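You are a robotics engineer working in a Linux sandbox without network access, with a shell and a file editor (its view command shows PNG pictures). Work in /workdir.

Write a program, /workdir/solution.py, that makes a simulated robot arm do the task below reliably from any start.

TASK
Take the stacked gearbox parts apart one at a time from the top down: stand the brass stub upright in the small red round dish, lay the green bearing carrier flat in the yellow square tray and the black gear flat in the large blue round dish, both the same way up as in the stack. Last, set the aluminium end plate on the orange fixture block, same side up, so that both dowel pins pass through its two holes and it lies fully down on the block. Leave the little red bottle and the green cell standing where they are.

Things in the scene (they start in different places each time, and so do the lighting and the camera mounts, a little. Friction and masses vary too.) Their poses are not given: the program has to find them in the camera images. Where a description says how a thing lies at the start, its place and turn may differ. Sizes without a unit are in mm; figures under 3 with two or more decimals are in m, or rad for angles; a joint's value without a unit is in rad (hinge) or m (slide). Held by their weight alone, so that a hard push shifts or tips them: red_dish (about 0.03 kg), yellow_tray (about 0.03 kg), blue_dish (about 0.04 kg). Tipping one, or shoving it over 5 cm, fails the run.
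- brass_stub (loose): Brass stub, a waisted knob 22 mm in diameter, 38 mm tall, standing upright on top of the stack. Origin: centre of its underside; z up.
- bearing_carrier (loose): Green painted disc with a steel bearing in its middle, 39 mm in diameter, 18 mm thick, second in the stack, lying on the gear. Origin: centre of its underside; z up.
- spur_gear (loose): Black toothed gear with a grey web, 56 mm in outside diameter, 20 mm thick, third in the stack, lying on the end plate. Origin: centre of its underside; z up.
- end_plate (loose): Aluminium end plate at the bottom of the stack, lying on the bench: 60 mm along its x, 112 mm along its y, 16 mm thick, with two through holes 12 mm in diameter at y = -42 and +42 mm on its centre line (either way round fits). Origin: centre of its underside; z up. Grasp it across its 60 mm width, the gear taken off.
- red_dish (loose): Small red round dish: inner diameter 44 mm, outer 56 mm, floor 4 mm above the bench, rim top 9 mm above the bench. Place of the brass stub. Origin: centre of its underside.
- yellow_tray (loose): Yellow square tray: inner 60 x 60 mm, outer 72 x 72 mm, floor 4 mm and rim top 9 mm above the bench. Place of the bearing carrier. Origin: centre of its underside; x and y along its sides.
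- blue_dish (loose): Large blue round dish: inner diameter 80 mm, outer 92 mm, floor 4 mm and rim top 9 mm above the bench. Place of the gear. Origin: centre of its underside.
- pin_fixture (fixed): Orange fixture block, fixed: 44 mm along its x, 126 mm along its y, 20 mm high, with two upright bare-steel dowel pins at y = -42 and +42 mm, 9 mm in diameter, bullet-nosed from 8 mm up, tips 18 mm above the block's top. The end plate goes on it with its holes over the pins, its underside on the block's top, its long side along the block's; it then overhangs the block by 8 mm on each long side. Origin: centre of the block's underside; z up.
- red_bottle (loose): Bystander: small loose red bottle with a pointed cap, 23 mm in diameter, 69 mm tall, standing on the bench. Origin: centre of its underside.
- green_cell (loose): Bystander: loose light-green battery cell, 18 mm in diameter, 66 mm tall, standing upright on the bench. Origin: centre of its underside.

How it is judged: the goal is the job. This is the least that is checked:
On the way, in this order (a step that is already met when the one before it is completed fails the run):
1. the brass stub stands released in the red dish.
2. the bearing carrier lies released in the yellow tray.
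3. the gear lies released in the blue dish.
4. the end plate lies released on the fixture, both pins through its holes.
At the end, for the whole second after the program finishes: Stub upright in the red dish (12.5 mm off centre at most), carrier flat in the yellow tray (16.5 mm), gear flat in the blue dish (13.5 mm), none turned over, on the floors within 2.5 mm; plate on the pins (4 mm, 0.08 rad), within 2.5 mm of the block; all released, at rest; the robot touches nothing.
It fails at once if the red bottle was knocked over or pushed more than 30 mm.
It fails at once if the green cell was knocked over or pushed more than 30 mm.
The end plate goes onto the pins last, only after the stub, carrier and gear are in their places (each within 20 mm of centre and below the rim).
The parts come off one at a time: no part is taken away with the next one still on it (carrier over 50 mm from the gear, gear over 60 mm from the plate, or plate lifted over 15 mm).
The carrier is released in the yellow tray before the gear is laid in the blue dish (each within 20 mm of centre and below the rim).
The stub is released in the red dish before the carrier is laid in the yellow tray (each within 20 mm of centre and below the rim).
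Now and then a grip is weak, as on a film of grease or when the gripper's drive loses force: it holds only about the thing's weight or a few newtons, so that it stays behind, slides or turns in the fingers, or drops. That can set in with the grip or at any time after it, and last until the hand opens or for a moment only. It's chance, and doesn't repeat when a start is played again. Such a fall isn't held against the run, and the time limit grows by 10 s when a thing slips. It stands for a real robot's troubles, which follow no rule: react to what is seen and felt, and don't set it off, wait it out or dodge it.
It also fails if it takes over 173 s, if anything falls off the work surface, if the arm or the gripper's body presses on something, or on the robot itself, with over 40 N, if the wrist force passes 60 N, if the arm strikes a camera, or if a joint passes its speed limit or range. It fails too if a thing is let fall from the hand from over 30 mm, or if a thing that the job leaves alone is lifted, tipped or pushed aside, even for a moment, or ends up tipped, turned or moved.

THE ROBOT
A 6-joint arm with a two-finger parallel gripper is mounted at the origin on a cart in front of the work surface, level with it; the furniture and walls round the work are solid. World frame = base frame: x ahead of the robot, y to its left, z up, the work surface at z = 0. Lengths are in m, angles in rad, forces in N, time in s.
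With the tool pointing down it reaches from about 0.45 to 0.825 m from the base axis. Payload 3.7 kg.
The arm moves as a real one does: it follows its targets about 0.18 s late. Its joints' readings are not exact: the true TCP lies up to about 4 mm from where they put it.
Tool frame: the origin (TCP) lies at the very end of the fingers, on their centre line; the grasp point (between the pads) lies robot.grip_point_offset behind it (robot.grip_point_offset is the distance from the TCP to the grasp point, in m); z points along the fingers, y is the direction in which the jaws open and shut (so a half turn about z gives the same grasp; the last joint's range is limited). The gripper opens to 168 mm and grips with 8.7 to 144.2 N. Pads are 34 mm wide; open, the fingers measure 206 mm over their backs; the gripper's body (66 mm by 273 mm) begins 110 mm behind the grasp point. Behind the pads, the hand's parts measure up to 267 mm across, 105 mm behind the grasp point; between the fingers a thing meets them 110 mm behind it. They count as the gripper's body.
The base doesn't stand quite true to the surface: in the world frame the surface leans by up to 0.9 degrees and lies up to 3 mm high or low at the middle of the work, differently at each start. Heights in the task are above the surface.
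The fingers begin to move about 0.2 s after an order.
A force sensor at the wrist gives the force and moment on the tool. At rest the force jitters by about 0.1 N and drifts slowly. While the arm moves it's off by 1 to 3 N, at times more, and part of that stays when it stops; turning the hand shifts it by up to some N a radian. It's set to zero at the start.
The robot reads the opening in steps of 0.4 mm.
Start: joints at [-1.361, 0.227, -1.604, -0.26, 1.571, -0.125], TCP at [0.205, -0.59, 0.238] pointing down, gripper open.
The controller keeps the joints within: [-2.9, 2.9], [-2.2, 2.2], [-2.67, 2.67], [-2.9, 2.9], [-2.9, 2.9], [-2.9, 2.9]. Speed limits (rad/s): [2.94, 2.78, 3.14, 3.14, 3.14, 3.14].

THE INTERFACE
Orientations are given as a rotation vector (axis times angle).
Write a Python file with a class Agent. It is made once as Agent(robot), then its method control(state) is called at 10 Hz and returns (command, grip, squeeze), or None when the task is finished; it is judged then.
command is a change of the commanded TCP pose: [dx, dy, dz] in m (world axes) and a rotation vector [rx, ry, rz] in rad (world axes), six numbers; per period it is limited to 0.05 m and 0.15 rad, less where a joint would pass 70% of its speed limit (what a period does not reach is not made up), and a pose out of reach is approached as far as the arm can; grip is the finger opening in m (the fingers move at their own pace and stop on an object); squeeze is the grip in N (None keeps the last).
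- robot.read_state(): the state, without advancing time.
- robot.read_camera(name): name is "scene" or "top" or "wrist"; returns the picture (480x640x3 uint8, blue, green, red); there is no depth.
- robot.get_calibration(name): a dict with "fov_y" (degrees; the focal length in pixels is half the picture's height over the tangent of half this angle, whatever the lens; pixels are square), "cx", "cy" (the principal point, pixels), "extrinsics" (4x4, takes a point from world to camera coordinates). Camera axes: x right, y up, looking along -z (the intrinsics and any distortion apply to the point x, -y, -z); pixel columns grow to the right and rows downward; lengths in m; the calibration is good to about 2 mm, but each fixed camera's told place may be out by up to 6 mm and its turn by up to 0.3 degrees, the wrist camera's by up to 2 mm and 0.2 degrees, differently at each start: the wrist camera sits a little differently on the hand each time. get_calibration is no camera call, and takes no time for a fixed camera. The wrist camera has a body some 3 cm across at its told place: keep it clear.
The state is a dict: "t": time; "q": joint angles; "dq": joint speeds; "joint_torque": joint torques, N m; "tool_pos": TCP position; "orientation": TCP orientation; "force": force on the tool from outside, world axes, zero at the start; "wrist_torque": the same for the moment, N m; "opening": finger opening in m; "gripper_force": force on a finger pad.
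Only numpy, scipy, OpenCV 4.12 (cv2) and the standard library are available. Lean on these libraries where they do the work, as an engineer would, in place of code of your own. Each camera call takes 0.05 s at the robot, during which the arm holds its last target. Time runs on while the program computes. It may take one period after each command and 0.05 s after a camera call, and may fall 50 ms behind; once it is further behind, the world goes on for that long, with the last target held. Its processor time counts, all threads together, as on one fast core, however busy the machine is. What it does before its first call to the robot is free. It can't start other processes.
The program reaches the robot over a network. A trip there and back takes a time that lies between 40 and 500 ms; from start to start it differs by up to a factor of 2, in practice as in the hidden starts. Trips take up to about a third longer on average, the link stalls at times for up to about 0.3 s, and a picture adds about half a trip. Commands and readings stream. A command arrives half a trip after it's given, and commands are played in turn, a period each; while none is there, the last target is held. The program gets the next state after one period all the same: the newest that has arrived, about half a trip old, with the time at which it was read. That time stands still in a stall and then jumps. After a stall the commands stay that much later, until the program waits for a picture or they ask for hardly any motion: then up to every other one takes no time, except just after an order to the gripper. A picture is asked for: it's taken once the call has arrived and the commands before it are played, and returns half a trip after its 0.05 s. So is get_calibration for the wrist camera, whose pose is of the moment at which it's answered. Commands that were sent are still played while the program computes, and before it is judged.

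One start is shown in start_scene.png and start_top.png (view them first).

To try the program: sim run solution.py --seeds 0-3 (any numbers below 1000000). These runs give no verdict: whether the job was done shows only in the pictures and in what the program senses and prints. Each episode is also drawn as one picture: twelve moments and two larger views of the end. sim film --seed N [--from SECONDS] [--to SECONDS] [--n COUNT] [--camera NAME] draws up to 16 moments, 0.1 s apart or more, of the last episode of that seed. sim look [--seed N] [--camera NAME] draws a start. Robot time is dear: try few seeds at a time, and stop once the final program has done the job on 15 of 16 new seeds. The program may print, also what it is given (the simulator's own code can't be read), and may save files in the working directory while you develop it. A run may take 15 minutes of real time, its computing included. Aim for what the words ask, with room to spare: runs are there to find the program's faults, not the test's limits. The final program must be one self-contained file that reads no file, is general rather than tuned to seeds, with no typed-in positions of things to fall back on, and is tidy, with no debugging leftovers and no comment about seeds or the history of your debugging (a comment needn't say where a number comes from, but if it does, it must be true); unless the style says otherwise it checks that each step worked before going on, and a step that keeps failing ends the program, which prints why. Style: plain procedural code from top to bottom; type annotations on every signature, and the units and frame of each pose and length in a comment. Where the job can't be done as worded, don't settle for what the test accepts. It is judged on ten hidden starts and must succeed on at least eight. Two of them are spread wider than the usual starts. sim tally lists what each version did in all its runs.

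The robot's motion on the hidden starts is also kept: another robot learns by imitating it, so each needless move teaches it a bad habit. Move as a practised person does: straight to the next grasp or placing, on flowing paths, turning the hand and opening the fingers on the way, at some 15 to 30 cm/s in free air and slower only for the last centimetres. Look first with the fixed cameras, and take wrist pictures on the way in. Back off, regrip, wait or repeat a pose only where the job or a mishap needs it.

View /workdir/start_scene.png

View /workdir/start_top.png

```bash
cd /workdir; ls -la; sim --help; sim run --help; sim look --help; sim film --help; nproc; python3 -c "import cv2,scipy,numpy;print(cv2.__version__,scipy.__version__,numpy.__version__)"
```

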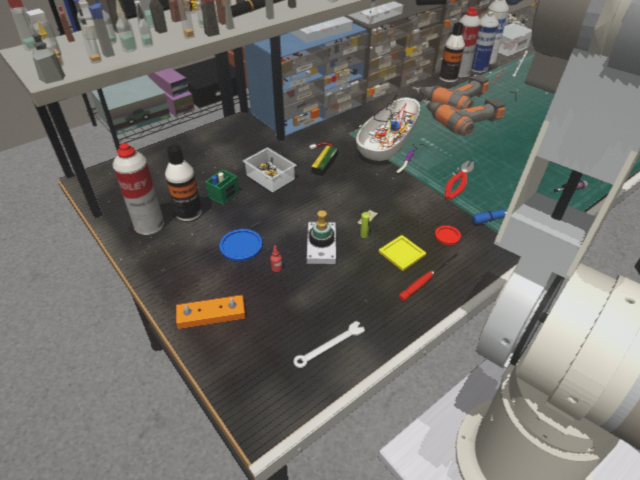

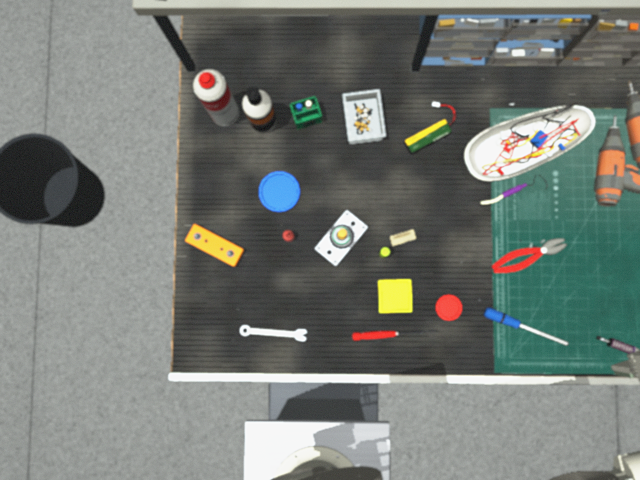

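```text
total 928
drwxr-xr-x  3 agent agent   4096 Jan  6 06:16 .
drwxr-xr-x 23 root  root    4096 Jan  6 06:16 ..
drwxr-xr-x  2 agent agent   4096 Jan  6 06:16 pics
-rw-r--r--  1 agent agent 456699 Jan  1  1970 start_scene.png
-rw-r--r--  1 agent agent 478456 Jan  1  1970 start_top.png
usage: sim [-h] {run,look,film,tally} ...

positional arguments:
  {run,look,film,tally}

options:
  -h, --help            show this help message and exit
usage: sim run [-h] [--seeds SEEDS] [--film] program

positional arguments:
  program

options:
  -h, --help     show this help message and exit
  --seeds SEEDS
  --film
usage: sim look [-h] [--seed SEED] [--camera CAMERA]

options:
  -h, --help       show this help message and exit
  --seed SEED
  --camera CAMERA
usage: sim film [-h] [--seed SEED] [--from START] [--to STOP] [--n N]
                [--camera CAMERA]

options:
  -h, --help       show this help message and exit
  --seed SEED
  --from START
  --to STOP
  --n N
  --camera CAMERA
4
4.12.0 1.16.1 2.3.5
```

```bash
cd /workdir; for s in 0 1 2 3 4 5; do sim look --seed $s --camera top; done; sim look --seed 0 --camera wrist;  sim look --seed 0; ls pics; sim tally
```

```text
picture: /workdir/pics/look_1.png
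picture: /workdir/pics/look_2.png
picture: /workdir/pics/look_3.png
picture: /workdir/pics/look_4.png
picture: /workdir/pics/look_5.png
picture: /workdir/pics/look_6.png
picture: /workdir/pics/look_7.png
picture: /workdir/pics/look_8.png
look_1.png
look_2.png
look_3.png
look_4.png
look_5.png
look_6.png
look_7.png
look_8.png
no runs yet
```

```bash
cd /workdir; python3 -c "
import cv2,numpy as np
I=[cv2.imread(f'pics/look_{i}.png') for i in range(1,9)]
print([i.shape for i in I])
cv2.imwrite('m.png',np.vstack([np.hstack(I[0:3]),np.hstack(I[3:6])]))
"
```

View /workdir/m.png

View /workdir/pics/look_7.png

```text
[(480, 640, 3), (480, 640, 3), (480, 640, 3), (480, 640, 3), (480, 640, 3), (480, 640, 3), (480, 640, 3), (480, 640, 3)]
```

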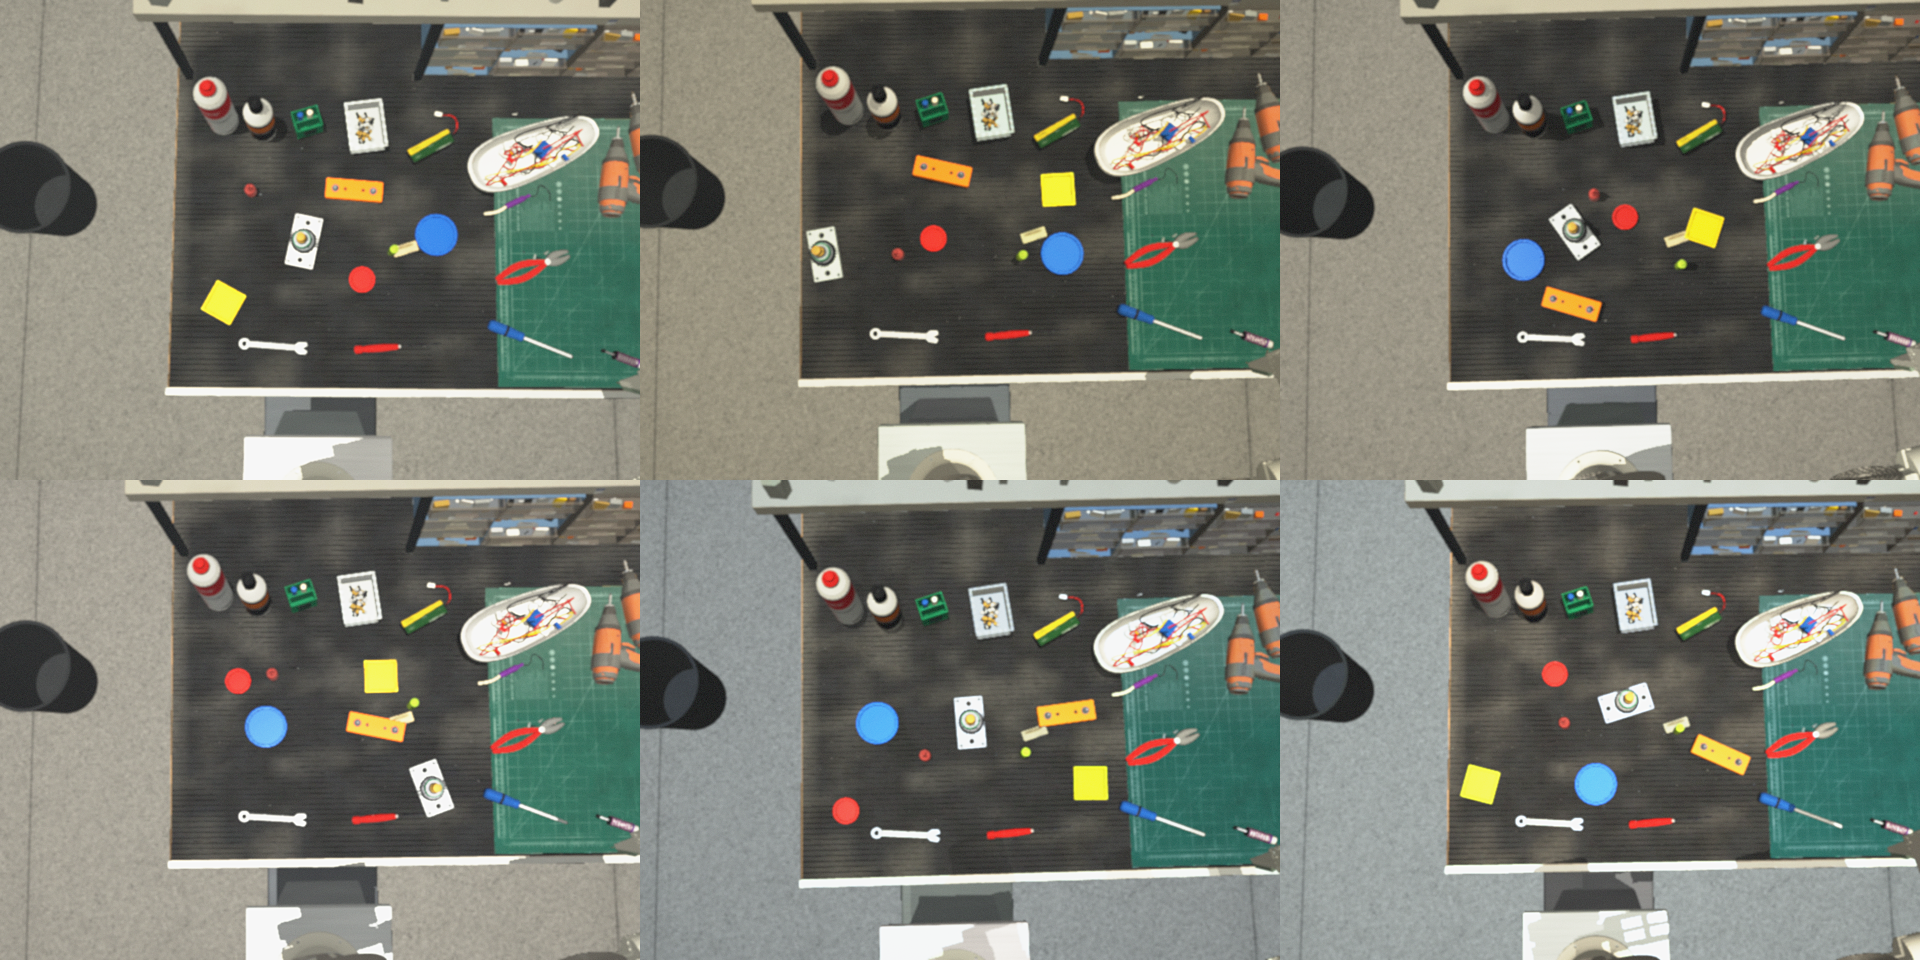

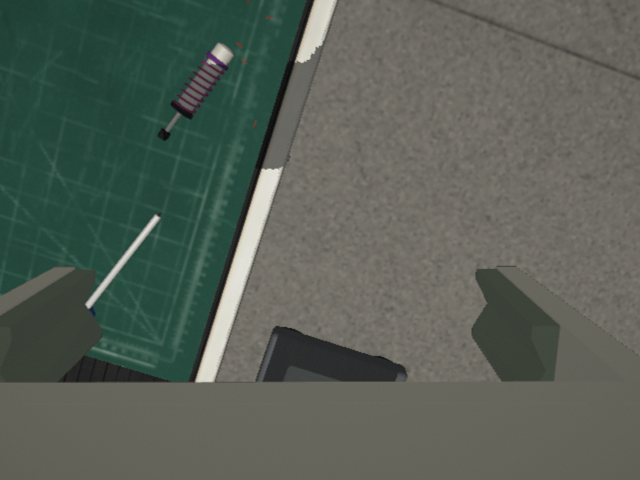

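```bash
cd /workdir; mkdir -p d; cat > probe.py <<'E'
import numpy as np, cv2, pickle, time
np.set_printoptions(precision=4,suppress=True,linewidth=200)
class Agent:
    def __init__(s,robot):
        s.r=robot; s.k=0
        print([a for a in dir(robot) if not a.startswith('_')], robot.grip_point_offset)
        print(robot.read_state())
        D={}
        for c in ['top','scene','wrist']:
            D[c]=(robot.read_camera(c),robot.get_calibration(c)); print(c,D[c][1], robot.read_state()['t'])
        D['st']=robot.read_state()
        pickle.dump(D,open('d/p0.pkl','wb'))
    def control(s,st):
        s.k+=1
        print(s.k,round(st['t'],3),st['tool_pos'],st['orientation'],st['force'],round(st['opening'],4),st['gripper_force'])
        if s.k>40: return None
        return ([0,0,0.01 if 3<s.k<=10 else 0,0,0,0], 0.06 if s.k>15 and s.k<30 else 0.0 if s.k>=30 else .168, 20)
E
sim run probe.py --seeds 0
```

```text
seed 0: ran (6.29 s)
  peaks (forces smoothed over 0.04 s; joint_speed as a share of its limit): {'wrist_N': 1.72, 'joint_speed': 0.1}
  printed:
    ['IKError', 'get_calibration', 'grip_point_offset', 'read_camera', 'read_state'] 0.0115
    {'t': 0.0, 'q': array([-1.3611,  0.2272, -1.605 , -0.2595,  1.5708, -0.1251]), 'dq': array([ 0.0008, -0.0003, -0.0013, -0.0003, -0.0011,  0.    ]), 'joint_torque': array([ -0.1303, -44.4826,  33.7371,  -8.8447,  -0.019 ,   0.0113]), 'tool_pos': array([ 0.2053, -0.5898,  0.2376]), 'orientation': array([-2.5595,  1.8195,  0.0021]), 'force': array([0., 0., 0.]), 'wrist_torque': array([-0.0001, -0.0008,  0.0005]), 'gripper_force': 0.0, 'opening': 0.167926}
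    top {'fov_y': 42.336063726142754, 'cx': 325.0232604853655, 'cy': 252.31017140404143, 'extrinsics': array([[ 0.0027, -1.    , -0.0065, -0.0138],
           [ 0.9947,  0.002 ,  0.1031, -0.5513],
           [-0.1031, -0.0067,  0.9947, -1.3243],
           [ 0.    ,  0.    ,  0.    ,  1.    ]])} 0.175
    scene {'fov_y': 51.32462300241567, 'cx': 325.0886403187156, 'cy': 231.37376285292797, 'extrinsics': array([[-0.6489, -0.7604, -0.026 ,  0.3021],
           [ 0.5315, -0.4775,  0.6996, -0.3386],
           [-0.5444,  0.4402,  0.714 , -0.7533],
           [ 0.    ,  0.    ,  0.    ,  1.    ]])} 0.4167
    wrist {'fov_y': 49.681658835183285, 'cx': 324.96438253468176, 'cy': 241.2572270074316, 'extrinsics': array([[-0.9446, -0.3281, -0.0007, -0.0175],
           [ 0.3185, -0.9166, -0.2417, -0.5742],
           [ 0.0786, -0.2285,  0.9704, -0.614 ],
           [ 0.    ,  0.    ,  0.    ,  1.    ]])} 0.85
    1 0.85 [ 0.2053 -0.5898  0.2376] [-2.5595  1.8195  0.0021] [-0.0186 -0.1087 -0.0014] 0.1679 0.0
    2 0.933 [ 0.2053 -0.5898  0.2376] [-2.5595  1.8195  0.0021] [-0.0396  0.0173 -0.2121] 0.1679 0.0
    3 1.042 [ 0.2053 -0.5898  0.2376] [-2.5595  1.8195  0.0021] [-0.0432 -0.0989  0.1338] 0.1679 0.0
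    4 1.15 [ 0.2053 -0.5898  0.2376] [-2.5595  1.8195  0.0021] [ 0.0484 -0.0231 -0.0601] 0.1679 0.0
    5 1.242 [ 0.2053 -0.5898  0.2376] [-2.5595  1.8195  0.0021] [-0.0176 -0.003  -0.0437] 0.1679 0.0
    6 1.325 [ 0.2053 -0.5898  0.2376] [-2.5595  1.8195  0.0022] [ 0.0387 -0.1215 -0.0517] 0.1679 0.0
    7 1.442 [ 0.2051 -0.5891  0.2391] [-2.5578  1.8183  0.0057] [ 0.0498 -0.1456 -2.2003] 0.1679 0.0
    8 1.542 [ 0.2052 -0.5897  0.2471] [-2.5586  1.8189  0.0041] [-0.5446  0.6753 -0.9654] 0.1679 0.0
    9 1.65 [ 0.2054 -0.5905  0.2586] [ 2.5604 -1.8202  0.0003] [0.4559 0.8366 0.37  ] 0.1679 0.0
    10 1.742 [ 0.2054 -0.5906  0.2677] [ 2.56   -1.8199  0.0012] [ 0.4922  0.4432 -0.1888] 0.1679 0.0
    11 1.842 [ 0.2054 -0.5906  0.2774] [ 2.5601 -1.82    0.0009] [-0.1251  0.0955 -0.5619] 0.1679 0.0
    12 1.933 [ 0.2054 -0.5905  0.2863] [ 2.5603 -1.8201  0.0005] [0.7316 0.2479 0.0114] 0.1679 0.0
    13 2.042 [ 0.2054 -0.5905  0.297 ] [ 2.5604 -1.8201  0.0004] [ 0.6062  0.4475 -0.5321] 0.1679 0.0
    14 2.142 [ 0.2055 -0.591   0.3052] [ 2.5592 -1.8193  0.0028] [-0.4395  0.634   1.1665] 0.1679 0.0
    15 2.25 [ 0.2054 -0.5906  0.3077] [ 2.5598 -1.8198  0.0015] [-0.428   0.2314  0.2259] 0.1679 0.0
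    16 2.35 [ 0.2053 -0.5901  0.3078] [-2.5603  1.8201  0.0005] [-0.3234  0.1192 -0.4143] 0.1679 0.0
    17 2.45 [ 0.2053 -0.5901  0.308 ] [-2.5602  1.82    0.0006] [-0.4502  0.3663 -0.5133] 0.1679 0.0
    18 2.542 [ 0.2054 -0.5902  0.3082] [-2.5603  1.8201  0.0004] [-0.5074  0.0121 -0.5574] 0.1679 0.0
    19 2.642 [ 0.2054 -0.5902  0.3083] [-2.5604  1.8202  0.0003] [-0.1277  0.1946 -0.621 ] 0.1679 0.0
    20 2.742 [ 0.2054 -0.5902  0.3084] [-2.5604  1.8202  0.0002] [-0.1144  0.0278 -0.726 ] 0.1646 0.0
    21 2.842 [ 0.2054 -0.5903  0.3085] [-2.5605  1.8202  0.0001] [-0.0064 -0.0117 -0.5841] 0.1511 0.0
    22 2.95 [ 0.2054 -0.5903  0.3085] [-2.5605  1.8202  0.    ] [-0.0922  0.0641 -0.571 ] 0.1346 0.0
    23 3.05 [ 0.2054 -0.5903  0.3085] [-2.5605  1.8202 -0.    ] [ 0.0426 -0.0502 -0.6032] 0.1189 0.0
    24 3.142 [ 0.2054 -0.5903  0.3085] [ 2.5605 -1.8202  0.    ] [ 0.0836  0.0425 -0.548 ] 0.1047 0.0
    25 3.242 [ 0.2054 -0.5903  0.3085] [ 2.5605 -1.8202  0.    ] [-0.1082  0.1077 -0.6442] 0.089 0.0
    26 3.342 [ 0.2054 -0.5903  0.3085] [ 2.5605 -1.8202  0.    ] [-0.0104  0.0244 -0.5503] 0.0733 0.0
    27 3.45 [ 0.2054 -0.5903  0.3085] [ 2.5605 -1.8202  0.    ] [ 0.0104  0.0582 -0.6063] 0.0617 0.0
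    28 3.55 [ 0.2054 -0.5903  0.3085] [ 2.5605 -1.8202  0.    ] [ 0.0459 -0.0029 -0.4321] 0.0602 0.0
    29 3.642 [ 0.2054 -0.5903  0.3085] [ 2.5605 -1.8202  0.    ] [-0.0278 -0.0162 -0.5415] 0.0602 0.0
    30 3.75 [ 0.2054 -0.5903  0.3085] [ 2.5605 -1.8202  0.    ] [ 0.0283  0.0949 -0.7067] 0.0598 0.0
    31 3.85 [ 0.2054 -0.5903  0.3085] [ 2.5605 -1.8202  0.    ] [-0.137   0.0893 -0.5157] 0.0598 0.0
    32 3.933 [ 0.2054 -0.5903  0.3085] [ 2.5605 -1.8203  0.0001] [-0.1087  0.0392 -0.8175] 0.0598 0.0
    33 4.042 [ 0.2054 -0.5903  0.3085] [ 2.5605 -1.8202  0.0001] [ 0.0448  0.1599 -0.5204] 0.0598 0.0
    34 4.142 [ 0.2054 -0.5903  0.3085] [ 2.5605 -1.8202  0.    ] [-0.2053 -0.0366 -0.6466] 0.0565 0.0
    35 4.25 [ 0.2054 -0.5903  0.3085] [ 2.5605 -1.8202  0.    ] [-0.0202  0.1346 -0.5204] 0.0419 0.0
    36 4.35 [ 0.2054 -0.5903  0.3085] [ 2.5605 -1.8202  0.    ] [-0.0363 -0.0341 -0.4558] 0.0266 0.0
    37 4.433 [ 0.2054 -0.5903  0.3085] [ 2.5605 -1.8202  0.0001] [-0.0964  0.1594 -0.5354] 0.0135 0.0
    38 4.533 [ 0.2054 -0.5903  0.3085] [ 2.5605 -1.8202  0.0001] [-0.1362  0.1884 -0.7317] 0.0019 0.0
    39 4.642 [ 0.2054 -0.5903  0.3085] [ 2.5605 -1.8202  0.    ] [ 0.039  -0.0271 -0.4531] 0.0004 0.0
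    40 4.742 [ 0.2054 -0.5903  0.3085] [ 2.5605 -1.8202  0.    ] [-0.1611  0.0954 -0.5127] 0.0004 0.0
    41 4.833 [ 0.2054 -0.5903  0.3085] [ 2.5605 -1.8202  0.    ] [-0.1236  0.0239 -0.4863] 0.0004 0.0
seed 0 drawn, picture: /workdir/pics/film_1_0.png
1 run
```

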